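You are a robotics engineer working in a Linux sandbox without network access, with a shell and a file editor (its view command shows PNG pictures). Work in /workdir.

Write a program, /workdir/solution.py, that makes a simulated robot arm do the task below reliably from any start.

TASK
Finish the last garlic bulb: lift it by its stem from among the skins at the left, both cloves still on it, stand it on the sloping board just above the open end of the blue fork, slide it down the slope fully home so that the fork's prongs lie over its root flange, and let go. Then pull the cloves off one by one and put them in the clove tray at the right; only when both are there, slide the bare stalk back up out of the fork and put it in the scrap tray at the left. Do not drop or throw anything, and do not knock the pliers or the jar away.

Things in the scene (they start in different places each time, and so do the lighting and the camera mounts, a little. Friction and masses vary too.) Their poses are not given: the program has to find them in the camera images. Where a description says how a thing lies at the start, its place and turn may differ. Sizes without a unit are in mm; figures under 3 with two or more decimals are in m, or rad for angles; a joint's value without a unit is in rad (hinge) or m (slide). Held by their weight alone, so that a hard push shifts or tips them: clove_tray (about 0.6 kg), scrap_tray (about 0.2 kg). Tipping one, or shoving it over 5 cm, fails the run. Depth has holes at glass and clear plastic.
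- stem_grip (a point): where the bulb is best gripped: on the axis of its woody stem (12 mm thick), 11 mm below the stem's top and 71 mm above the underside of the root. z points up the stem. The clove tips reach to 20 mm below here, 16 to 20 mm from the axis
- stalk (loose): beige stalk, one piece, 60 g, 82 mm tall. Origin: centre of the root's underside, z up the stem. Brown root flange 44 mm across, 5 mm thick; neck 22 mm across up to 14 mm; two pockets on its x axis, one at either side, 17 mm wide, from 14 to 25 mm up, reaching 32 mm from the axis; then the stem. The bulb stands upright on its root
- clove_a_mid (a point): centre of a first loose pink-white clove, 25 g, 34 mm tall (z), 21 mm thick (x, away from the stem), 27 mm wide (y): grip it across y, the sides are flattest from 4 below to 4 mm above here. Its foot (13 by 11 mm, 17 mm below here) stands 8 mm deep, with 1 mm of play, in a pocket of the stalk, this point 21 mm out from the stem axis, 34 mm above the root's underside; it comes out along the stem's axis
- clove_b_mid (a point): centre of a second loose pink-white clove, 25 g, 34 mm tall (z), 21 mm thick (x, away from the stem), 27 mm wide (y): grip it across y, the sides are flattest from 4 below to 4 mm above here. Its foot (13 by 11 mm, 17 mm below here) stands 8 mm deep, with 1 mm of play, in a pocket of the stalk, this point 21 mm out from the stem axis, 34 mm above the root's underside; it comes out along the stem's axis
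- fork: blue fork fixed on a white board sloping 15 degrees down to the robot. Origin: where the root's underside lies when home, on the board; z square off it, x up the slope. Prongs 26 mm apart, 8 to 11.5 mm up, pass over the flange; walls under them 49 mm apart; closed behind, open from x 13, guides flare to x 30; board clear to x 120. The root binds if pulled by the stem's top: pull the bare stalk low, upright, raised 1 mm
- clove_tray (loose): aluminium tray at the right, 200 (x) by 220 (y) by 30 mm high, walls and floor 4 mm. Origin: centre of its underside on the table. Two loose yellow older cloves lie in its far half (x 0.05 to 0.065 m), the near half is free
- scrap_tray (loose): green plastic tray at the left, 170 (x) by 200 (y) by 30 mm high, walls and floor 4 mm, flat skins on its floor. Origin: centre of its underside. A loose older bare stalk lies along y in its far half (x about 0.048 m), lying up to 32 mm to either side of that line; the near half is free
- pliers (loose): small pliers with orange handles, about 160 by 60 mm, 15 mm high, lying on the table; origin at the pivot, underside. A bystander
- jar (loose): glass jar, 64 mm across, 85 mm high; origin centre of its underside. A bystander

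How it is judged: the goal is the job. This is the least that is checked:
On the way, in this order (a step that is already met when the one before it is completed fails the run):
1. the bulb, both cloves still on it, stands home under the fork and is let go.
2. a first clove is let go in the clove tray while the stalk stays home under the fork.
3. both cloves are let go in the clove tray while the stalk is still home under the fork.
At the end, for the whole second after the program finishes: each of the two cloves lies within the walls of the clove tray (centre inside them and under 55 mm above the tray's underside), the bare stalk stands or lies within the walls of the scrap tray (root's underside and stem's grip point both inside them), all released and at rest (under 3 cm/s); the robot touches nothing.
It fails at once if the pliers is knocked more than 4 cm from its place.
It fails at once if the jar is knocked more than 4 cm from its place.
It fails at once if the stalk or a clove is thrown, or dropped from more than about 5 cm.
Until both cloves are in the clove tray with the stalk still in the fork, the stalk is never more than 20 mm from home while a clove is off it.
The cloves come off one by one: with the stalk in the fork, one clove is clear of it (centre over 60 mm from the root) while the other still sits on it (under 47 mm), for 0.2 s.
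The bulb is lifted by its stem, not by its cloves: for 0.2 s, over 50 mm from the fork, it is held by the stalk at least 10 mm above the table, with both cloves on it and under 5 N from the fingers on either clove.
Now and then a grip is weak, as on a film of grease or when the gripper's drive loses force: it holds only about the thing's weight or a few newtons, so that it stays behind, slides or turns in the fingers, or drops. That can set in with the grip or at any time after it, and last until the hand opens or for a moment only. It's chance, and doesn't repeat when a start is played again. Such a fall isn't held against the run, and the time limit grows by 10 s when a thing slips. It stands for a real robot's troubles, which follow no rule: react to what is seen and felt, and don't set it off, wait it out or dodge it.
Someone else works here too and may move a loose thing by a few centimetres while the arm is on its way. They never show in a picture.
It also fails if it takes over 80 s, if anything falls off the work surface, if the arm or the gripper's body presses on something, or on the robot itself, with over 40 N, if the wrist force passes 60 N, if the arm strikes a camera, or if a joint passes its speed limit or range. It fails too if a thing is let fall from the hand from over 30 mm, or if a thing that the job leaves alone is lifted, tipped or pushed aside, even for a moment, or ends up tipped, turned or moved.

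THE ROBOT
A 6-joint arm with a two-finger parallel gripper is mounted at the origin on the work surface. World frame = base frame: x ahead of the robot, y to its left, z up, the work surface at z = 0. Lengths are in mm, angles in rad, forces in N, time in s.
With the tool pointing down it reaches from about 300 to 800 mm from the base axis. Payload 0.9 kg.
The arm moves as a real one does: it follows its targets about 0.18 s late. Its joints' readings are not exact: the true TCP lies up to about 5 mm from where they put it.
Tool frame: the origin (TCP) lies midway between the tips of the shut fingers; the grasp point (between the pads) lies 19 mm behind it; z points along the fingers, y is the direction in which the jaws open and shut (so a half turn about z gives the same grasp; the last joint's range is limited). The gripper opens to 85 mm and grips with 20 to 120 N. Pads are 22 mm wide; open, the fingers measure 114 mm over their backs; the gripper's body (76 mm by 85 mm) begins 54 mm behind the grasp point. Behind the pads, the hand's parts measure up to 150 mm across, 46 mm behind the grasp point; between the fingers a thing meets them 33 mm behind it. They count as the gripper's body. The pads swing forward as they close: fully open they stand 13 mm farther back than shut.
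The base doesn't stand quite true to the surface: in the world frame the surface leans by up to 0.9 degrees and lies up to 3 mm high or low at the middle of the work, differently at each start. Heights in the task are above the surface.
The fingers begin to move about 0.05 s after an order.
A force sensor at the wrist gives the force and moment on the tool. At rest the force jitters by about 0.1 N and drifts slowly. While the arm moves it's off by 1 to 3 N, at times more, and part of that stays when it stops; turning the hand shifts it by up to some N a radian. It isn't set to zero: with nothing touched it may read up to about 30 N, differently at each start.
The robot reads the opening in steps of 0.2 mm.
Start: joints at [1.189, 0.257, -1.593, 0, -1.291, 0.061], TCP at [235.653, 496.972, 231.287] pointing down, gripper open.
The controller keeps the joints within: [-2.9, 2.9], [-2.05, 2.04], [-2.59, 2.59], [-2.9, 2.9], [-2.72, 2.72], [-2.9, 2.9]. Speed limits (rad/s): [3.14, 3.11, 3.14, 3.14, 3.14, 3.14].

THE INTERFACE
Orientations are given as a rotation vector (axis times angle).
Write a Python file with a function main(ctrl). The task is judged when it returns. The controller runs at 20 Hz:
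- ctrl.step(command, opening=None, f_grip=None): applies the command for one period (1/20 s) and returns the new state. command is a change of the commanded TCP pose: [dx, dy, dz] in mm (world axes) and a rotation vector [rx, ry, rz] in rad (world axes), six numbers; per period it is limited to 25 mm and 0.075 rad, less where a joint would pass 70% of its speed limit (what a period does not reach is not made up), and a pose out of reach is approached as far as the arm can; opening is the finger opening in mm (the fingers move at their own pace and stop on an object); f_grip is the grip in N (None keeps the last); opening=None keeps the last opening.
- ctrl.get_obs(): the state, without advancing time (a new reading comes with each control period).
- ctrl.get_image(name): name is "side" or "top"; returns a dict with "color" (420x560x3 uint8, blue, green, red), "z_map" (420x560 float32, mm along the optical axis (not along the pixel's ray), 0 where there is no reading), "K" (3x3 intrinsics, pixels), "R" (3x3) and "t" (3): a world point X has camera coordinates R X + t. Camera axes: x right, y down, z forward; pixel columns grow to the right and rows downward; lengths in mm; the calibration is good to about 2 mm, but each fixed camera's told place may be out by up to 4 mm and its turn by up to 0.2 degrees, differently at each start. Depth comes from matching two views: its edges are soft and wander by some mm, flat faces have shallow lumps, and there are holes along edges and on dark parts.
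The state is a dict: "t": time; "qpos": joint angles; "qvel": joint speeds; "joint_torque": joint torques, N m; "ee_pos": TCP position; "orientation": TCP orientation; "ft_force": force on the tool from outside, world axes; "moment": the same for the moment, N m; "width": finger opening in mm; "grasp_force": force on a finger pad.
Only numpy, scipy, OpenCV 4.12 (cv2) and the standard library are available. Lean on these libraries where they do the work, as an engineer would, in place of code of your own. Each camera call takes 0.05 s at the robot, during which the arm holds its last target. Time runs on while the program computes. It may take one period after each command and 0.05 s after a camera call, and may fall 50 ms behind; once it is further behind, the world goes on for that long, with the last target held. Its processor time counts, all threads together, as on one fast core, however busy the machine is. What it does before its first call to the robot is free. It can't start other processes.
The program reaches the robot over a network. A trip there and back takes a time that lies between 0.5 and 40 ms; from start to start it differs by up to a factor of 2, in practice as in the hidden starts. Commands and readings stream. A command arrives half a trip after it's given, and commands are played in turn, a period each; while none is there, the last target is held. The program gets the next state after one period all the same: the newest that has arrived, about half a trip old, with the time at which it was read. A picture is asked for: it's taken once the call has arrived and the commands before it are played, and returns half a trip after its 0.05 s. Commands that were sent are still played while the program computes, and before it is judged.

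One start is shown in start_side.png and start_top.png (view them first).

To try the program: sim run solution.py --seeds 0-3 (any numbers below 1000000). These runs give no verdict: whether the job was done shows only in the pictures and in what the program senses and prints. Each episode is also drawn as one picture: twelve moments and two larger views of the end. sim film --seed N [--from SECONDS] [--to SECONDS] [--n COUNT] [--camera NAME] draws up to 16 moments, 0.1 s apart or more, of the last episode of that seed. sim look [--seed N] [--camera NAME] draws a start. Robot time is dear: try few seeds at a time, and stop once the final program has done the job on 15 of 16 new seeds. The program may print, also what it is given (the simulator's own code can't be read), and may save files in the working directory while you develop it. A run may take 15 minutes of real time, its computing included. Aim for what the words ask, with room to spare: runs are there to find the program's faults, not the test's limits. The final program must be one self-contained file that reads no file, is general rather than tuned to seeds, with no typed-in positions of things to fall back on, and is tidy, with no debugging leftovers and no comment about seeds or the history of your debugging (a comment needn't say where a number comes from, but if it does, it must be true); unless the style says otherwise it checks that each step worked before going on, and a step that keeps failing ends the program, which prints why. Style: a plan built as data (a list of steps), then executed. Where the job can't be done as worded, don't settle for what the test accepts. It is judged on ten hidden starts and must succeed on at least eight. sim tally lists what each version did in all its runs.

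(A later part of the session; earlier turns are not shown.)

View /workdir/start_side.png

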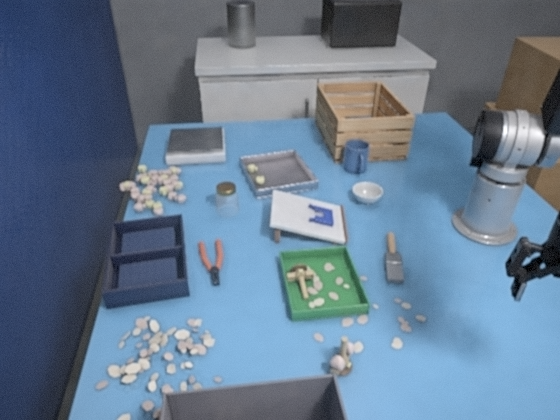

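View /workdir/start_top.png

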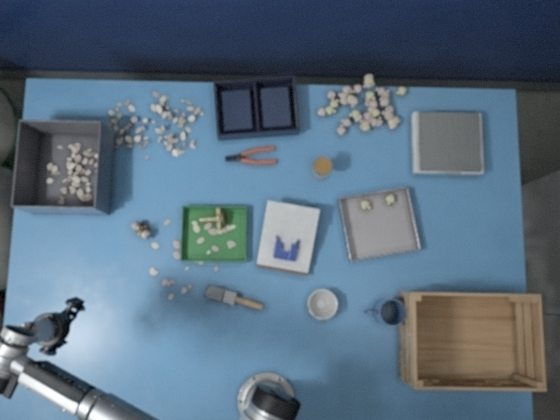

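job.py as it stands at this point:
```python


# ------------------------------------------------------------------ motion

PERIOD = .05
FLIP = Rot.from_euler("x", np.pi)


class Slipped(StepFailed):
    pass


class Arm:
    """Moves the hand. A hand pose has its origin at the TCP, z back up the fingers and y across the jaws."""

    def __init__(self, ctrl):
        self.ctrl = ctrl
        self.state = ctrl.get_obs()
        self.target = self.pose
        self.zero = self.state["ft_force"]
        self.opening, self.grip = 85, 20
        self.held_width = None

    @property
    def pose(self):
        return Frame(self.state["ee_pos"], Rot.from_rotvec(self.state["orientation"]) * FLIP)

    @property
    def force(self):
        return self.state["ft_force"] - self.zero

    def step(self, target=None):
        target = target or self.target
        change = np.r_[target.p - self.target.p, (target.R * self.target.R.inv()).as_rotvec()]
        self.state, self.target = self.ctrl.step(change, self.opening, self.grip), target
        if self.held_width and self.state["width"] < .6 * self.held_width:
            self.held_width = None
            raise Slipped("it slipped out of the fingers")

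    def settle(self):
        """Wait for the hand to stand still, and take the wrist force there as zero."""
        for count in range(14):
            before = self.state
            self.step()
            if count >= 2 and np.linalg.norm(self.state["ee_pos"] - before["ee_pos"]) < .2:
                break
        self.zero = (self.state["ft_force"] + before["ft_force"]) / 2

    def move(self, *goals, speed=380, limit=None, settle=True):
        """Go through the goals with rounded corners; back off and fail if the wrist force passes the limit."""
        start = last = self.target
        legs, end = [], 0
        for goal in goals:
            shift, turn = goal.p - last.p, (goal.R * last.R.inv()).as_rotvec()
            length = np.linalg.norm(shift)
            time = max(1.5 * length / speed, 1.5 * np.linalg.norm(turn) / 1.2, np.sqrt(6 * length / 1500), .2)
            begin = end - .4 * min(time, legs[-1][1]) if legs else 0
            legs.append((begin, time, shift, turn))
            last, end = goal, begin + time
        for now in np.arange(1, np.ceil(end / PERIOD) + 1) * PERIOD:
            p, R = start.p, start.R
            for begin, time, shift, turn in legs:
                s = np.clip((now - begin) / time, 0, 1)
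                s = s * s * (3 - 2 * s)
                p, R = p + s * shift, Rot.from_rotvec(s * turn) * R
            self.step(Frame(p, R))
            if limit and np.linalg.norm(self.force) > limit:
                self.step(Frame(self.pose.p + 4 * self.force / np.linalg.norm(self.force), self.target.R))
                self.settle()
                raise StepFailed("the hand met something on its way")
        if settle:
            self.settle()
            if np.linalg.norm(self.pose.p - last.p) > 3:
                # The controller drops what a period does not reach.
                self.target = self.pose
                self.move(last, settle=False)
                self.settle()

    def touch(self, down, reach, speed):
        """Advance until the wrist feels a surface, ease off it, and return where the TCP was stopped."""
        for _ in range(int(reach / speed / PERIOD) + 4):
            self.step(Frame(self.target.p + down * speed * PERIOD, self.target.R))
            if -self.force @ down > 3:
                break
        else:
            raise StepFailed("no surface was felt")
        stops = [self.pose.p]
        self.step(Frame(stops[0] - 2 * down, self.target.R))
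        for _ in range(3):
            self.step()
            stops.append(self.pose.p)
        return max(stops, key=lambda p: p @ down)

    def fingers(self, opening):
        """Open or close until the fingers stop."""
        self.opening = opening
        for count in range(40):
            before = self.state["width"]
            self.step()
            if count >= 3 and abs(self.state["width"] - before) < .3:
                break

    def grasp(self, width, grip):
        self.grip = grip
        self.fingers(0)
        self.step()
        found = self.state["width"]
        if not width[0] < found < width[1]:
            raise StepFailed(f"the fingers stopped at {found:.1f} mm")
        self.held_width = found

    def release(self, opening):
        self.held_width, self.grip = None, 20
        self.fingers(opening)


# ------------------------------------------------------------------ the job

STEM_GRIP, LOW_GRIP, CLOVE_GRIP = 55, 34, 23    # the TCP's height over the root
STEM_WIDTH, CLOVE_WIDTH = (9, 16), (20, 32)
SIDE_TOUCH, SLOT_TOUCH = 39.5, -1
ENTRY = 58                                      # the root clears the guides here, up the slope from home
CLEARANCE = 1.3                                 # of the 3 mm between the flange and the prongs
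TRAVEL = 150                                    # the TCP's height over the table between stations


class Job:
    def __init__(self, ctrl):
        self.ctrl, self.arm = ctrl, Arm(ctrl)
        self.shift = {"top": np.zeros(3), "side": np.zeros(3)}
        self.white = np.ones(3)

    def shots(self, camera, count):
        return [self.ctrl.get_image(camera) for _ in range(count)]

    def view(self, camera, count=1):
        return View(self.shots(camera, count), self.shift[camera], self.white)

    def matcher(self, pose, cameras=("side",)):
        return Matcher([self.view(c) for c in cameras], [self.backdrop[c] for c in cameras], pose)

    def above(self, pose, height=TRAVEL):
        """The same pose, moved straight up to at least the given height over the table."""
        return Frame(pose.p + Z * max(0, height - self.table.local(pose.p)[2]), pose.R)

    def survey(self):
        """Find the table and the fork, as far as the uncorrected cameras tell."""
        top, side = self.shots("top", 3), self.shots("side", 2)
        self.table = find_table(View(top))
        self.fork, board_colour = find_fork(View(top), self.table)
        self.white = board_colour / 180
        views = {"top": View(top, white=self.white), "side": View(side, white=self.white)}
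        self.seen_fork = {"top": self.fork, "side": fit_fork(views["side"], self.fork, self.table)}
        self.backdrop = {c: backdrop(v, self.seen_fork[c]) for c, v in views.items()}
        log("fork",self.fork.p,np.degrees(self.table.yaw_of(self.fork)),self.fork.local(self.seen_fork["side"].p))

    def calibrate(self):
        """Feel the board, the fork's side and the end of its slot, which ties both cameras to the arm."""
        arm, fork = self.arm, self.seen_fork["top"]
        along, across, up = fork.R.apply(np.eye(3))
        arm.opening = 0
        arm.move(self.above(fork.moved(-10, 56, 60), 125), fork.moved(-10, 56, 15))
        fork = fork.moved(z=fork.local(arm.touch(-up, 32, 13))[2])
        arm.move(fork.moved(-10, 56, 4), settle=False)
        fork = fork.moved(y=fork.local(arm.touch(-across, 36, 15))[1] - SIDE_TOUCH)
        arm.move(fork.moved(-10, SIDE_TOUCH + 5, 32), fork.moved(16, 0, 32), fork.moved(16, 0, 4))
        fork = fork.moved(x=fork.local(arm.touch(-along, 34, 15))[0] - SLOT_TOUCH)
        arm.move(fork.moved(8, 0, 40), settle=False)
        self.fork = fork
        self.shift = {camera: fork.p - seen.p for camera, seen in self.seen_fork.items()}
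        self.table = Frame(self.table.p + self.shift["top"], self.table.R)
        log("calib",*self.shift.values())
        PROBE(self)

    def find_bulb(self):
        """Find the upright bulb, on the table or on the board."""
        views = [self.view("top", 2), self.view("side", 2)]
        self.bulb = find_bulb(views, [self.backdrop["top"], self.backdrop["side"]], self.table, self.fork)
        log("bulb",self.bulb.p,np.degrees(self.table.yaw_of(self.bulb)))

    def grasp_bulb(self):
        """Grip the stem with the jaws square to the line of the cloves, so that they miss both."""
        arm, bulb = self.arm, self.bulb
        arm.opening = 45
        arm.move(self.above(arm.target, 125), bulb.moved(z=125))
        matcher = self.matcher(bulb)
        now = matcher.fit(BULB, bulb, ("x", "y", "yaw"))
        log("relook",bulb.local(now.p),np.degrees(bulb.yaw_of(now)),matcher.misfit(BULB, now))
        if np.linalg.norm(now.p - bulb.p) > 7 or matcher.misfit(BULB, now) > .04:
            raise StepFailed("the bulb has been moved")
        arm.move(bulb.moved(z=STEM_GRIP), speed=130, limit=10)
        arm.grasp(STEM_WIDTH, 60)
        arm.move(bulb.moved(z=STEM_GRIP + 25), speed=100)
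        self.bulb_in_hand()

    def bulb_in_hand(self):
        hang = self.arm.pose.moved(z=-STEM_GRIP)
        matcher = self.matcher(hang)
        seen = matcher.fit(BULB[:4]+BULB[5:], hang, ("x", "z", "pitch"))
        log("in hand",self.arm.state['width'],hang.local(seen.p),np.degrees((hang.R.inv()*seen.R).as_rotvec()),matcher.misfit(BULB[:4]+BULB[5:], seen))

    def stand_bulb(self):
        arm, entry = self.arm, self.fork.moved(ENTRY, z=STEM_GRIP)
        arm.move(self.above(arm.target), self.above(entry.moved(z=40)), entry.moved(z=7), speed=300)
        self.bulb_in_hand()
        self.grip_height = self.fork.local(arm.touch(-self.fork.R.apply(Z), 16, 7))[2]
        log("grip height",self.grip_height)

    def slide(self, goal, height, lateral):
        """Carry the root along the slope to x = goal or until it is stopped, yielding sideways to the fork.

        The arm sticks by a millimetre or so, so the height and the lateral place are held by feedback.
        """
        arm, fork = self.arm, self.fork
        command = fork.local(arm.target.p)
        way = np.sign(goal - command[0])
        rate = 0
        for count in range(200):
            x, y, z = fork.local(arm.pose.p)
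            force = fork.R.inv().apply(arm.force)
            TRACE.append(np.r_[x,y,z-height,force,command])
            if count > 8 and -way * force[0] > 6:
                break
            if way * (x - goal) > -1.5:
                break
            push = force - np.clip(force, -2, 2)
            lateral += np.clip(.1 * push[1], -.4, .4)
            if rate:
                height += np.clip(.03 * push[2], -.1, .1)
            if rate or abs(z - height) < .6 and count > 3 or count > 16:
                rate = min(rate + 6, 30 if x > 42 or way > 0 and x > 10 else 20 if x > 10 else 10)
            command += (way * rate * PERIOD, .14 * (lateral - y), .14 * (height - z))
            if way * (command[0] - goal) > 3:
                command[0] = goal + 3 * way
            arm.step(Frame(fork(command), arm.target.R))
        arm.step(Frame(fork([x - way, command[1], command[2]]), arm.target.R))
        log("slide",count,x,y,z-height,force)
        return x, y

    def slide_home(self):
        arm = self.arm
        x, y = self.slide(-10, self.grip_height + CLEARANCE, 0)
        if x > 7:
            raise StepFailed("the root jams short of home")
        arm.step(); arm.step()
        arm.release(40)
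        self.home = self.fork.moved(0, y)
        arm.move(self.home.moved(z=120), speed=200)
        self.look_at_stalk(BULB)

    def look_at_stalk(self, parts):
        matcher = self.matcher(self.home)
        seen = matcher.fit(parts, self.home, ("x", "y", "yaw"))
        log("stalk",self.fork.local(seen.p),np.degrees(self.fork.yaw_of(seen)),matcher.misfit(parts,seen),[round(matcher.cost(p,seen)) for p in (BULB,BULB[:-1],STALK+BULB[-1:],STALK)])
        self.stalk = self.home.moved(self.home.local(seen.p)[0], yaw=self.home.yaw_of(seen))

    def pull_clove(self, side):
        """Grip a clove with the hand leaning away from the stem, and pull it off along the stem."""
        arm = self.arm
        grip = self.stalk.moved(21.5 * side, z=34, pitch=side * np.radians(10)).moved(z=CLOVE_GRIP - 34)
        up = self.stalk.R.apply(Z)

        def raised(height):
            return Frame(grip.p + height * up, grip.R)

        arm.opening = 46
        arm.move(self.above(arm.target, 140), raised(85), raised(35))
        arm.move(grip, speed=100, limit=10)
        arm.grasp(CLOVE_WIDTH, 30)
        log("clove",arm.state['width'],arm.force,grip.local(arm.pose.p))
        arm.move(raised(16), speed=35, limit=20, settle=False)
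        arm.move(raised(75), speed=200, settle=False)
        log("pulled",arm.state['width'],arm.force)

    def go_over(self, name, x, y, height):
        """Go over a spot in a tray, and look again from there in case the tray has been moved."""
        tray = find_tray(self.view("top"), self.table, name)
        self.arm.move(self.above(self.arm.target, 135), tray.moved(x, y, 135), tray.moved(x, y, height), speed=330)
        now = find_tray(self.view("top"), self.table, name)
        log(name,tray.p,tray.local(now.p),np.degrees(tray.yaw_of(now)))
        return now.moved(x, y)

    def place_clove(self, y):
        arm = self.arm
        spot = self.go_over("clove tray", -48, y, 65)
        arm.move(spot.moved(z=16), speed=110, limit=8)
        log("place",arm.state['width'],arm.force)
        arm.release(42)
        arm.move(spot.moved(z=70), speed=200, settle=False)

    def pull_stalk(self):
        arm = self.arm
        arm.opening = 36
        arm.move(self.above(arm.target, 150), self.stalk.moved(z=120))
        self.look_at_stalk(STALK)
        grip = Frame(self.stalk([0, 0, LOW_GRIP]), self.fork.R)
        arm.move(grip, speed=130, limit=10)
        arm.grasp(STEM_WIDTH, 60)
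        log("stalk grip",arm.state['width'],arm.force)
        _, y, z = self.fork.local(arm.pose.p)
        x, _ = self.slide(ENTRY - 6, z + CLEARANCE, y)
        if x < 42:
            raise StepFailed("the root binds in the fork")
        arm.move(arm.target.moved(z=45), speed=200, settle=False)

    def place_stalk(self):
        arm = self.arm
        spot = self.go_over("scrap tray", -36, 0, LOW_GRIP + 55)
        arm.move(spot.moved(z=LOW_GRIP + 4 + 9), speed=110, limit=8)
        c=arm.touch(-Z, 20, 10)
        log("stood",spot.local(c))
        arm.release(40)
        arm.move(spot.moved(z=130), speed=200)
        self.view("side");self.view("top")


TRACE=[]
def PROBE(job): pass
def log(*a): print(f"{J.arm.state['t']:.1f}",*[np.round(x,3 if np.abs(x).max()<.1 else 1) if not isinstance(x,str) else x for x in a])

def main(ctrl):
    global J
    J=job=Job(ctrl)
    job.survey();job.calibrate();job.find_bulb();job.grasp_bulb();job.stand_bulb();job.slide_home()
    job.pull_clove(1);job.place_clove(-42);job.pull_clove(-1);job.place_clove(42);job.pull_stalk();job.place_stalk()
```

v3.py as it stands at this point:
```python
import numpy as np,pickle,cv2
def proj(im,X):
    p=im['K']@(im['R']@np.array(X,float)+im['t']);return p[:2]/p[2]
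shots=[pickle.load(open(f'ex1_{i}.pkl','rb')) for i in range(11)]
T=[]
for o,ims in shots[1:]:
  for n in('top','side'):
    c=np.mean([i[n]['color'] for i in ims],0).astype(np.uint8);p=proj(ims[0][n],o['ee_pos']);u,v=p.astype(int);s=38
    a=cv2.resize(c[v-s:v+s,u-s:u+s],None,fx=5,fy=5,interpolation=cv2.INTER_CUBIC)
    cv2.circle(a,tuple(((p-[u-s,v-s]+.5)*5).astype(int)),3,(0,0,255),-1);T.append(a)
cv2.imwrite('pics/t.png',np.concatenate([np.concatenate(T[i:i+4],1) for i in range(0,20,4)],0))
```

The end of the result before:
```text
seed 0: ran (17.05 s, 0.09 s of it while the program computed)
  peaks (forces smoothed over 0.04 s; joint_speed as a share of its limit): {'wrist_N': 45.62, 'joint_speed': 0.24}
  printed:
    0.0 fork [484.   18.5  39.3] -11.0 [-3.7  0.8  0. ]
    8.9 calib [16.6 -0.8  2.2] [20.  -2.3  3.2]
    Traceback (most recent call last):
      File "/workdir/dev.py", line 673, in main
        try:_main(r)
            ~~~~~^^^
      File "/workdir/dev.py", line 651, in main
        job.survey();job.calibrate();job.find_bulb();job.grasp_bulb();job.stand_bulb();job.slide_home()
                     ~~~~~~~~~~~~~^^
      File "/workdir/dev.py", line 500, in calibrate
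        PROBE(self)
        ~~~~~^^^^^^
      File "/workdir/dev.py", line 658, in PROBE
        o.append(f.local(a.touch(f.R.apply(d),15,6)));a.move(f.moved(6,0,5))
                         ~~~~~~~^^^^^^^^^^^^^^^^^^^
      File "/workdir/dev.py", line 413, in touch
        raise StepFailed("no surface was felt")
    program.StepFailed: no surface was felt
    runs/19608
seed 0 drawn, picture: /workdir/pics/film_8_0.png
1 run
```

```bash
cd /workdir; cat > lg.py <<'E'
import pickle,sys,numpy as np
L,T=pickle.load(open(sys.argv[1]+'/log.pkl','rb'));a,b=map(float,sys.argv[2:4]);f0=None
np.set_printoptions(suppress=True,linewidth=200)
for o in L:
    if a<=o['t']<=b:
        if f0 is None:f0=o['ft_force']
        print(round(o['t'],2),o['ee_pos'].round(1),(o['ft_force']-f0).round(1),round(o['width'],1),round(o['grasp_force'],1))
E
python3 lg.py runs/19608 3.5 9.2
```

```text
3.52 [481.6  76.3  52.6] [0. 0. 0.] 0.0 0.0
3.58 [481.7  76.3  52.4] [-0.2 -0.   0.1] 0.0 0.0
3.62 [481.8  76.2  52.1] [-0.2 -0.1 -0.1] 0.0 0.0
3.67 [481.9  76.2  51.6] [-0.3  0.  -0. ] 0.0 0.0
3.73 [481.9  76.2  51. ] [-0.4 -0.1 -0.1] 0.0 0.0
3.77 [482.   76.1  50.3] [-0.1 -0.2  0.1] 0.0 0.0
3.83 [482.1  76.1  49.7] [ 0.1 -0.3  0.1] 0.0 0.0
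3.88 [482.2  76.   49. ] [ 0.1 -0.2  0.1] 0.0 0.0
3.92 [482.3  76.   48.3] [-0.2 -0.  -0.1] 0.0 0.0
3.98 [482.5  75.9  47.7] [-0.1 -0.1  0.1] 0.0 0.0
4.03 [482.6  75.9  47. ] [-0.2  0.3  0.2] 0.0 0.0
4.08 [482.7  75.9  46.4] [-0.1  0.1  0.3] 0.0 0.0
4.12 [482.9  75.8  45.7] [-0.  -0.2  0.1] 0.0 0.0
4.17 [483.   75.8  45.1] [-0.  -0.   0.2] 0.0 0.0
4.22 [483.1  75.8  44.4] [ 0.2 -0.2  0.2] 0.0 0.0
4.28 [483.2  75.7  43.8] [ 0.3 -0.1  0.3] 0.0 0.0
4.33 [483.3  75.7  43.1] [-0.1 -0.  -0.2] 0.0 0.0
4.38 [483.5  75.6  42.5] [-0.2  0.1 -0.1] 0.0 0.0
4.42 [483.6  75.6  41.8] [-0.2  0.  -0.2] 0.0 0.0
4.47 [483.7  75.6  41.1] [ 0.2  0.2 -0.2] 0.0 0.0
4.53 [483.8  75.5  40.5] [0.1 0.1 0.1] 0.0 0.0
4.58 [483.9  75.5  39.8] [ 0.  -0.  -0.1] 0.0 0.0
4.62 [484.   75.4  39.2] [-0.1 -0.3  0.1] 0.0 0.0
4.67 [484.1  75.4  38.5] [-0.2 -0.2 -0.1] 0.0 0.0
4.72 [484.2  75.3  37.8] [ 0.  -0.   0.1] 0.0 0.0
4.78 [484.3  75.3  37.2] [-0.2 -0.4  0.1] 0.0 0.0
4.83 [484.4  75.2  36.5] [-0.1 -0.1 -0.2] 0.0 0.0
4.88 [484.5  75.2  35.8] [-0.1 -0.3 -0. ] 0.0 0.0
4.92 [484.7  75.2  35.2] [-0.3 -0.   0.3] 0.0 0.2
4.97 [484.8  75.1  35. ] [-19.6   1.7  29.3] 0.0 16.7
5.03 [484.8  75.1  35. ] [-23.5   2.4  35.5] 0.0 20.2
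5.08 [484.8  75.1  35. ] [-25.7   3.   39.8] 0.0 22.6
5.12 [484.8  75.1  35. ] [-23.2   3.8  37.6] 0.0 21.2
5.17 [484.7  75.1  35.1] [-15.4   3.5  17.9] 0.0 10.6
5.22 [484.7  75.1  35.1] [-11.2   3.1   8.2] 0.0 5.5
5.28 [484.8  75.1  35.2] [-7.3  1.9  4.4] -0.0 3.1
5.33 [484.9  75.1  35.3] [-0.2 -0.1 -0.3] 0.0 0.0
5.38 [485.1  75.2  35.6] [-0.2  0.1 -0.1] 0.0 0.0
5.42 [485.4  75.2  36.3] [ 0. -0. -0.] 0.0 0.0
5.47 [485.3  75.1  37.1] [-0.1 -0.2  0.2] 0.0 0.0
5.53 [485.3  75.   37.9] [-0.  -0.4  0.2] 0.0 0.0
5.58 [485.4  75.   38.7] [-0.  0.  0.] 0.0 0.0
5.62 [485.5  74.9  39.3] [-0.2  0.2  0. ] 0.0 0.0
5.67 [485.7  74.5  39.8] [ 0.3 -0.1  0.2] 0.0 0.0
5.72 [485.9  74.   40.2] [ 0.3 -0.4  0.3] 0.0 0.0
5.78 [485.9  73.3  40.4] [ 0.2 -0.2  0.3] 0.0 0.0
5.83 [485.4  72.4  40.3] [ 0.1 -0.1  0. ] 0.0 0.0
5.88 [484.9  71.5  40.1] [ 0.2 -0.2  0.2] 0.0 0.0
5.92 [484.4  70.6  39.9] [ 0.3 -0.1  0.4] 0.0 0.0
5.97 [484.   69.8  39.8] [ 0.2 -0.2  0.3] 0.0 0.0
6.03 [483.7  68.9  39.7] [0.  0.2 0.3] 0.0 0.0
6.08 [483.4  68.1  39.6] [-0.   0.3  0.1] 0.0 0.0
6.12 [483.1  67.3  39.6] [-0.   0.2 -0.2] 0.0 0.0
6.17 [482.8  66.5  39.5] [-0.   0.   0.3] 0.0 0.0
6.22 [482.5  65.7  39.5] [-0.1 -0.4 -0.1] 0.0 0.0
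6.28 [482.3  65.   39.4] [-0.1 -0.  -0.1] 0.0 0.0
6.33 [482.3  64.3  39.5] [-0.1 -0.1  0.3] 0.0 0.0
6.38 [482.2  63.6  39.5] [ 0.4  0.1 -0.1] 0.0 0.0
6.42 [482.1  62.9  39.5] [-0.2 -0.1 -0.2] 0.0 0.0
6.47 [482.   62.2  39.5] [-0.1  0.3  0.3] 0.0 0.0
6.53 [482.1  61.8  39.5] [-0.6  4.8 -1.1] -0.0 2.1
6.58 [482.1  61.7  39.5] [-0.9  8.3 -1. ] -0.0 3.6
6.62 [482.1  61.6  39.5] [-1.  10.2 -1.7] -0.0 4.4
6.67 [482.1  61.6  39.6] [-0.7  9.7 -2.1] -0.0 4.0
6.72 [482.   61.8  39.6] [ 0.8  5.  -1.8] -0.0 1.9
6.78 [482.   62.   39.6] [ 0.4  0.8 -0.1] -0.0 0.3
6.83 [482.   62.   39.6] [0.6 0.5 0.1] -0.0 0.3
6.88 [481.5  62.1  39.6] [0.7 0.5 0.2] -0.0 0.3
6.92 [480.5  62.2  40.2] [-0.4  0.2 -0.2] -0.0 0.0
6.97 [479.5  62.5  42.5] [-0.  -0.1 -0.3] 0.0 0.0
7.03 [478.7  63.   46.5] [ 0.2 -0.6 -0.5] 0.0 0.0
7.08 [477.9  63.7  51.6] [-0.2  0.3  0.3] 0.0 0.0
7.12 [477.8  64.   57.1] [-0.7  0.7  1. ] 0.0 0.0
7.17 [478.6  63.3  62.1] [-0.6  1.3  0.8] 0.0 0.0
7.22 [480.   60.1  65.8] [-0.1  0.9  0.5] 0.0 0.0
7.28 [481.8  54.9  68.1] [-0.1  0.2 -0.1] 0.0 0.0
7.33 [483.7  48.3  69.6] [0.4 0.3 0.1] 0.0 0.0
7.38 [486.   41.4  71. ] [ 0.3 -0.   0. ] 0.0 0.0
7.42 [488.7  34.8  72.3] [-0.4  0.   0.7] 0.0 0.0
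7.47 [490.8  29.   72.1] [-0.3 -0.4  0.9] 0.0 0.0
7.53 [493.2  25.1  69.5] [ 0.3 -0.2  0.9] 0.0 0.0
7.58 [495.2  22.5  64.9] [ 0.6 -0.1 -0. ] 0.0 0.0
7.62 [496.3  21.   59.1] [-0.  -0.1 -0.7] 0.0 0.0
7.67 [496.7  20.1  53.6] [-0.5 -0.1 -0.5] 0.0 0.0
7.72 [497.   19.5  49.6] [-1.7 -5.4  3.3] -0.0 2.7
7.78 [497.3  19.1  47.3] [-0.4 -0.9  0.6] -0.0 0.5
7.83 [497.7  19.1  46.3] [-0.5 -1.1  0.8] -0.0 0.6
7.88 [497.9  19.   45.9] [-1.9 -0.3  2.4] -0.0 1.5
7.92 [498.1  19.   45.9] [-2.9  0.3  2.8] -0.0 1.8
7.97 [498.2  18.9  45.9] [-3.6  0.3  2.3] -0.0 1.7
8.03 [498.3  18.9  45.9] [-3.8  0.7  2.3] -0.0 1.6
8.07 [498.6  18.9  46. ] [-2.9  0.6  1.8] -0.0 1.4
8.12 [499.1  18.8  46.1] [-1.8 -1.  -0.1] -0.0 0.7
8.18 [499.4  18.8  46.2] [-1.5 -1.  -0.2] -0.0 0.7
8.22 [499.5  18.8  46.3] [-1.4 -1.3  0.5] -0.0 0.7
8.28 [499.5  18.7  46. ] [ 0.4 -0.9  1. ] -0.0 0.4
8.32 [498.8  18.7  45.4] [ 2.1 -0.8  2.1] 0.0 1.6
8.38 [498.8  18.6  45.2] [3.4 0.1 4.3] 0.0 2.1
8.43 [498.6  18.6  45.3] [5.1 0.3 3.3] 0.0 2.9
8.47 [498.6  18.6  45.4] [4.7 0.3 2.5] 0.0 2.6
8.53 [498.7  18.5  45.7] [3.3 1.  0.2] 0.0 1.6
8.57 [498.7  18.3  46.1] [ 1.4  0.1 -0.5] 0.0 0.6
8.62 [498.6  18.2  46.3] [-0.1 -0.4  0. ] 0.0 0.1
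8.68 [498.8  18.3  46.6] [ 0.  -0.3 -0.1] 0.0 0.0
8.72 [498.6  18.4  47. ] [ 0.5 -0.  -0.2] 0.0 0.0
8.78 [497.8  18.3  48.4] [ 0.9 -0.2 -1. ] 0.0 0.0
8.82 [497.3  18.2  52.2] [-0.2  0.2 -1.7] 0.0 0.0
8.88 [497.4  18.2  58.1] [-0.3 -0.1 -1.2] 0.0 0.0
8.93 [497.9  18.3  65. ] [-0.5 -0.3  0.7] 0.0 0.0
8.97 [498.5  18.4  71.7] [ 0.  -0.9  1.3] 0.0 0.0
9.03 [499.   18.5  77. ] [-0.2 -0.4  1.3] 0.0 0.0
9.07 [499.3  18.5  80. ] [-0.2 -0.5  1.2] 0.0 0.0
9.12 [499.4  18.6  80.6] [0.2 0.1 0. ] 0.0 0.0
9.18 [499.3  18.4  80. ] [-0.9 -0.3  0.3] 0.0 0.0
```

```bash
cd /workdir; python3 - <<'E'
s=open('job.py').read()
a=s.index("        arm.move(self.above(fork.moved(-10, 56");b=s.index("        self.fork = fork")
s=s[:a]+'''        arm.move(self.above(fork.moved(-8, 58, 60), 125), fork.moved(-8, 58, 12))
        fork = fork.moved(z=fork.local(arm.touch(-up, 28, 8))[2])
        arm.move(fork.moved(-8, 58, 4), settle=False)
        fork = fork.moved(y=fork.local(arm.touch(-across, 32, 18))[1] - SIDE_TOUCH)
        arm.move(fork.moved(-8, 56, 8), fork.moved(56, 56, 8), fork.moved(56, 33, 4))
        fork = fork.moved(x=fork.local(arm.touch(-along, 32, 12))[0] - GUIDE_TOUCH)
        arm.move(fork.moved(50, 33, 40), settle=False)
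'''+s[b:]
s=s.replace("SIDE_TOUCH, SLOT_TOUCH = 39.5, -1","SIDE_TOUCH, GUIDE_TOUCH = 42.5, 41").replace("the end of its slot","the tip of a guide")
s=s.replace("stops[0] - 2 * down","stops[0] - 3 * down")
open('job.py','w').write(s)
E
cat > probe.py <<'E'

def PROBE(job):
    a,f=job.arm,job.fork
    a.move(f.moved(-8,-54,40),f.moved(-8,-54,4))
    log("PROBE",f.local(a.touch(f.R.apply(Y),22,18)))
    a.move(f.moved(-8,-54,40),settle=False)
E
cat per.py job.py probe.py devtail.py > dev.py; sim run dev.py --seeds 0
```

```text
seed 0: ran (61.16 s, 0.62 s of it while the program computed)
  peaks (forces smoothed over 0.04 s; joint_speed as a share of its limit): {'wrist_N': 25.25, 'joint_speed': 0.48}
  printed:
    0.0 fork [484.   18.5  39.3] -11.0 [-3.7  0.8  0. ]
    10.8 calib [-4.5  0.3 -3.3] [-1.2 -1.3 -2.4]
    12.9 PROBE [ -8.4 -47.5   4.1]
    13.3 cand [421.2 206.8   6.1] [-1.4 -1.3  4.1] 0.023
    13.3 bulb [421.2 206.9   2. ] -37.1
    15.6 relook [ 1.1 -4.8  0. ] 2.4 0.019
    18.0 in hand 9.8 [ 1.9  0.  -3.4] [ 0.  -2.6  0. ] 0.021
    20.4 in hand 9.8 [ 1.9  0.  -2.3] [ 0.  -1.8  0. ] 0.013
    21.8 grip height 55.8
    25.7 slide 77 -2.8 -1.9 0.5 [ 6.4 -0.1  1. ]
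    27.3 stalk [ 1.1 -1.9  0. ] -1.3 0.043 [1174 1225 1241 1292]
    29.9 clove 25.3 [-1.3  0.   6. ] [0.1 0.4 0.8]
    31.1 pulled 25.3 [-0.2 -0.5  0.6]
    33.8 clove tray [ 531.5 -309.7   -3. ] [4. 4. 0.] -3.0
    34.9 place 25.3 [ 0.031 -0.059 -0.036]
    39.8 clove 25.3 [-3.4  0.9  7.9] [0.7 0.5 0.7]
    41.0 pulled 25.3 [ 0.1 -0.3 -0.5]
    43.6 clove tray [ 531.5 -309.7   -3. ] [4. 4. 0.] -3.0
    44.8 place 25.3 [-0.1  0.   0.1]
    47.6 stalk [ 0.8 -4.9  0. ] -2.0 0.046 [1268 1245 1226 1204]
    49.4 stalk grip 10.4 [-3.6  2.1 11.6]
    53.0 slide 71 51.8 -1.5 0.006 [-0.1 -0.3 -0.6]
    55.8 scrap tray [551.5 330.3   3.3] [0. 0. 0.] -0.0
    58.3 stood [ 0.3  0.4 37.8]
    runs/19608
seed 0 drawn, picture: /workdir/pics/film_9_0.png
1 run
```

View /workdir/pics/film_9_0.png

```bash
cd /workdir; cat > tr.py <<'E'
import pickle,sys,numpy as np
L,T=pickle.load(open(sys.argv[1]+'/log.pkl','rb'))
np.set_printoptions(suppress=True,linewidth=200,threshold=100000);print(np.array(T)[::int(sys.argv[2])].round(1))
E
python3 tr.py runs/19608 2; python3 lg.py runs/19608 29 30.6; cat > sh.py <<'E'
import sys,pickle,glob,cv2,numpy as np
T=[]
for f in sorted(glob.glob(sys.argv[1]+'/0*.pkl')):
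    n,o,i=pickle.load(open(f,'rb'))
    if n!='side' or o is None:continue
    p=i['K']@(i['R']@(o['ee_pos']-[0,0,50])+i['t']);u,v=(p[:2]/p[2]).astype(int)
    a=cv2.resize(cv2.getRectSubPix(i['color'],(80,80),(int(u),int(v))),None,fx=6,fy=6,interpolation=cv2.INTER_CUBIC);cv2.putText(a,'%.1f'%o['t'],(5,20),0,.7,(0,0,255),2);T.append(a)
while len(T)%4:T.append(a*0)
cv2.imwrite('pics/t.png',np.vstack([np.hstack(T[i:i+4]) for i in range(0,len(T),4)]))
E
python3 sh.py runs/19608
```

View /workdir/pics/t.png

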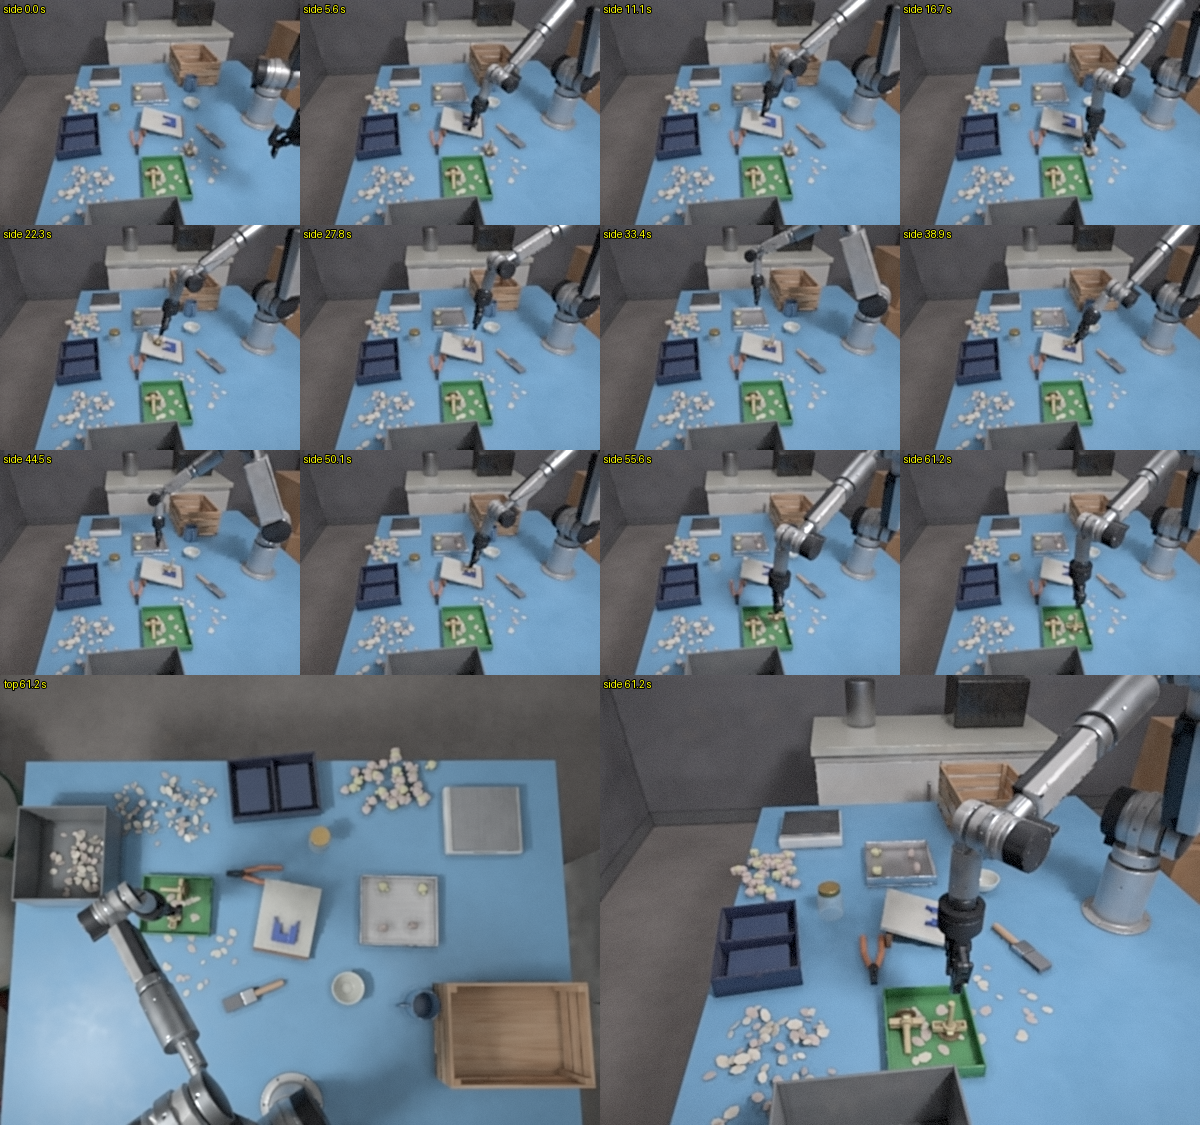

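```text
[[ 58.6   0.3  -1.3   0.3   1.4   9.9  58.3   0.3  58.9]
 [ 57.8  -0.1  -1.1  -0.1   0.3   0.3  58.3   0.2  59.2]
 [ 57.2  -0.4  -0.4  -0.3   0.3  -0.3  58.3   0.3  59.5]
 [ 57.5  -0.5   0.8  -0.    0.   -0.1  57.4   0.4  59.6]
 [ 57.9  -0.4   1.9  -0.2   0.1  -0.2  55.3   0.5  59.3]
 [ 58.2  -0.4   2.9   0.3   0.4   0.1  52.3   0.6  58.7]
 [ 55.3  -0.5   2.7  -0.2   0.2  -0.2  49.3   0.8  57.9]
 [ 51.9   0.1   2.   -0.2   0.7   0.1  46.3   0.9  57.1]
 [ 49.    0.8   1.2  -0.5  -0.2   0.2  43.3   0.8  56.6]
 [ 46.1   1.    0.6   0.   -0.   -0.3  40.3   0.6  56.3]
 [ 43.2   1.    0.1   0.1   0.8  -0.4  37.3   0.3  56.2]
 [ 40.2   0.8  -0.2  -0.1   0.3   0.3  34.8  -0.   56.2]
 [ 37.4   0.6  -0.3  -0.4   0.1   0.3  32.8  -0.2  56.3]
 [ 35.1   0.3  -0.3  -0.2   0.    0.   30.8  -0.4  56.3]
 [ 33.    0.1  -0.2  -0.4   0.3   0.1  28.8  -0.4  56.4]
 [ 31.   -0.   -0.2  -0.1   0.3  -0.1  26.8  -0.4  56.5]
 [ 28.9  -0.1  -0.1  -0.2   0.3  -0.1  24.8  -0.4  56.5]
 [ 26.9  -0.1  -0.1  -0.3   0.6  -0.1  22.8  -0.4  56.6]
 [ 24.9  -0.1  -0.   -0.1  -0.1  -0.4  20.8  -0.4  56.6]
 [ 22.9  -0.1  -0.   -0.3  -0.    0.2  18.8  -0.3  56.6]
 [ 20.9  -0.1   0.    0.2   0.   -0.3  16.8  -0.3  56.6]
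 [ 18.9  -0.    0.   -0.   -0.1  -0.5  14.8  -0.3  56.6]
 [ 17.   -0.1   0.   -0.1  -0.5  -0.5  12.8  -0.3  56.6]
 [ 15.1  -0.2   0.1   0.7  -1.5  -0.2  10.8  -0.3  56.6]
 [ 13.   -0.4   0.    1.   -2.2   0.1   8.8  -0.2  56.5]
 [ 10.9  -0.3  -0.    0.5  -2.9   0.1   6.8  -0.1  56.5]
 [  8.9  -0.2  -0.    0.8  -3.5   0.2   5.3  -0.1  56.5]
 [  7.   -0.1  -0.    0.5  -4.    0.2   4.3  -0.2  56.6]
 [  5.6  -0.1   0.    0.8  -3.5   0.    3.3  -0.4  56.6]
 [  4.5  -0.1   0.    0.2  -3.8   0.    2.3  -0.7  56.6]
 [  3.5  -0.2  -0.    0.1  -2.8  -0.1   1.3  -1.1  56.6]
 [  2.6  -0.3  -0.    0.   -1.5  -0.1   0.3  -1.5  56.6]
 [  1.6  -0.5   0.   -0.   -0.6  -0.1  -0.7  -1.9  56.6]
 [  0.6  -0.8   0.   -0.2  -0.1  -0.2  -1.7  -2.3  56.6]
 [ -0.5  -1.2   0.    0.5   0.    0.   -2.7  -2.5  56.5]
 [ -0.9  -1.3   0.2   1.3   0.5  -0.2  -3.7  -2.6  56.5]
 [ -1.4  -1.7   0.3   2.8   0.3  -0.2  -4.7  -2.7  56.5]
 [ -2.   -2.    0.4   4.2   0.1  -0.1  -5.7  -2.7  56.4]
 [ -2.6  -1.9   0.5   6.   -0.1   0.8  -6.7  -2.6  56.2]
 [  1.3  -1.5  -1.3  -0.8   1.5  12.2   0.8  -1.9  34. ]
 [  1.3  -1.5  -1.3  -0.7   1.6  12.1   0.8  -1.9  34.4]
 [  1.3  -1.5  -1.3  -0.7   1.6  12.2   0.8  -1.9  34.7]
 [  1.3  -1.5  -1.3  -0.8   1.6  11.9   0.8  -1.9  35.1]
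 [  1.3  -1.5  -1.3  -0.7   1.6  12.1   0.8  -1.9  35.5]
 [  1.3  -1.5  -1.3  -0.8   1.7  12.    0.8  -1.9  35.8]
 [  1.3  -1.5  -1.3  -0.9   1.6  12.    0.8  -1.9  36.2]
 [  1.3  -1.5  -1.3  -0.9   1.4  12.1   0.8  -1.9  36.5]
 [  1.2  -1.6  -1.2   0.4   0.7   4.6   0.8  -1.9  36.9]
 [  1.   -1.7  -1.1   1.5  -0.   -1.4   1.1  -1.9  37.3]
 [  0.9  -1.9  -0.3   2.    0.   -1.2   2.1  -1.8  37.5]
 [  0.9  -2.1   0.4   2.2   0.2  -1.6   3.1  -1.7  37.5]
 [  0.9  -2.2   0.7   2.3   0.2  -1.6   4.1  -1.5  37.4]
 [  1.3  -2.1   1.3  -0.4  -0.   -0.8   5.1  -1.3  37.2]
 [  2.1  -1.8   1.7  -1.9   0.3 -12.4   6.1  -1.2  36.7]
 [  3.3  -1.7   1.9  -2.2  -0.4  -9.5   7.1  -1.1  36.2]
 [  5.7  -1.2   2.1  -0.9  -0.1  -4.8   8.1  -1.1  35.6]
 [  7.8  -0.8   2.   -0.5  -0.4  -1.1   9.1  -1.2  35. ]
 [  8.8  -0.9   1.4  -0.2  -0.3  -0.8  10.1  -1.4  34.5]
 [  9.5  -1.    0.4  -0.3  -0.1  -0.8  11.1  -1.5  34.2]
 [ 10.3  -1.2  -0.3  -0.5   0.1  -1.2  12.1  -1.7  34.1]
 [ 11.3  -1.3  -0.7  -0.3   0.2  -1.1  14.   -1.7  34.3]
 [ 12.9  -1.3  -0.7  -0.2   0.1  -0.9  16.9  -1.8  34.5]
 [ 15.5  -1.   -0.7  -0.4  -0.3  -1.   19.9  -1.9  34.7]
 [ 18.2  -1.1  -0.5   0.   -0.3  -1.1  22.9  -2.   34.9]
 [ 20.8  -1.4  -0.4  -0.8  -0.1  -1.1  25.9  -2.1  35. ]
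 [ 23.6  -1.6  -0.3  -0.1  -0.5  -0.9  28.9  -2.1  35.1]
 [ 26.5  -1.7  -0.1  -0.7  -0.1  -1.2  31.9  -2.1  35.2]
 [ 29.4  -1.8  -0.   -0.5   0.1  -1.2  34.9  -2.   35.2]
 [ 32.3  -1.8   0.   -0.4  -0.5  -1.2  37.9  -2.   35.2]
 [ 35.3  -1.7   0.1  -0.4  -0.6  -0.6  40.9  -1.9  35.2]
 [ 38.3  -1.6   0.1  -0.2  -0.6  -0.9  43.9  -1.9  35.2]
 [ 41.3  -1.6   0.1  -0.   -0.3  -0.9  46.9  -1.8  35.1]
 [ 44.3  -1.6   0.   -0.1   0.   -1.2  49.9  -1.8  35.1]
 [ 47.3  -1.5   0.   -0.2  -0.1  -1.1  52.9  -1.8  35.1]
 [ 50.3  -1.5   0.   -0.2  -0.5  -0.9  55.   -1.8  35.1]]
29.0 [486.   15.1  93.7] [0. 0. 0.] 45.9 0.0
29.05 [486.9  15.   90.3] [-0.5  0.3 -0.5] 45.9 0.0
29.1 [487.9  14.8  86.2] [-0.   0.2 -0.4] 45.9 0.0
29.15 [488.9  14.6  81.6] [-0.  -0.4 -0.9] 45.9 0.0
29.2 [489.8  14.4  77. ] [-0.5 -0.6 -0.9] 45.9 0.0
29.25 [490.5  14.2  72.7] [-0.7 -0.1 -1.2] 45.9 0.0
29.3 [491.1  14.   69.2] [-0.9 -0.1 -1. ] 45.9 0.0
29.35 [491.5  13.9  66.6] [-0.5  0.3 -0.6] 45.9 0.0
29.4 [491.8  13.8  65.2] [-0.8 -0.  -1.1] 45.9 0.0
29.45 [492.   13.8  64.5] [-0.6  0.2 -1.1] 45.9 0.0
29.5 [492.3  13.9  64.4] [-0.6  0.4 -0.9] 45.9 0.0
29.55 [492.5  13.9  64.4] [-0.6  0.3 -1.1] 45.9 0.0
29.6 [492.6  13.9  64.4] [-0.7  0.1 -1.1] 45.9 0.0
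29.65 [492.7  13.9  64.4] [-0.5  0.2 -1.4] 43.7 0.0
29.7 [492.7  13.9  64.4] [-0.5  0.1 -1.3] 36.5 0.0
29.75 [492.7  13.9  64.4] [-0.4  0.2 -1.1] 29.0 0.0
29.8 [492.8  13.9  64.5] [-2.1  0.4  5.6] 25.3 29.0
29.85 [492.8  13.9  64.5] [-1.7  0.4  4.9] 25.3 29.1
29.9 [492.8  13.9  64.5] [-1.9  0.3  5. ] 25.3 29.1
29.95 [492.8  13.9  64.5] [-1.9  0.2  5. ] 25.3 29.1
30.0 [492.8  13.9  64.5] [-1.9  0.2  5. ] 25.3 29.1
30.05 [492.8  13.9  64.5] [-1.8  0.5  5. ] 25.3 29.1
30.1 [492.8  13.9  64.5] [-1.8  0.2  5.1] 25.3 29.1
30.15 [492.8  13.9  64.5] [-1.9  0.1  5.1] 25.3 29.1
30.2 [492.8  13.9  64.5] [-1.8  0.3  4.9] 25.3 29.1
30.25 [492.6  13.9  64.6] [-0.   0.2 -1.1] 25.3 29.4
30.3 [492.   13.8  65.3] [ 0.2  0.  -1.6] 25.3 29.4
30.35 [491.4  13.7  66.7] [ 0.   0.1 -2. ] 25.3 29.4
30.4 [491.1  13.7  68.7] [ 0.1  0.  -1.3] 25.3 29.5
30.45 [490.8  13.7  70.9] [-0.5  0.  -1.4] 25.3 29.5
30.5 [490.6  13.6  73.1] [-0.3  0.3 -1.2] 25.3 29.5
30.55 [490.3  13.6  75. ] [-0.5 -0.4 -1.1] 25.3 29.5
30.6 [490.1  13.5  76.6] [-0.3 -0.1 -0.9] 25.3 29.5
```

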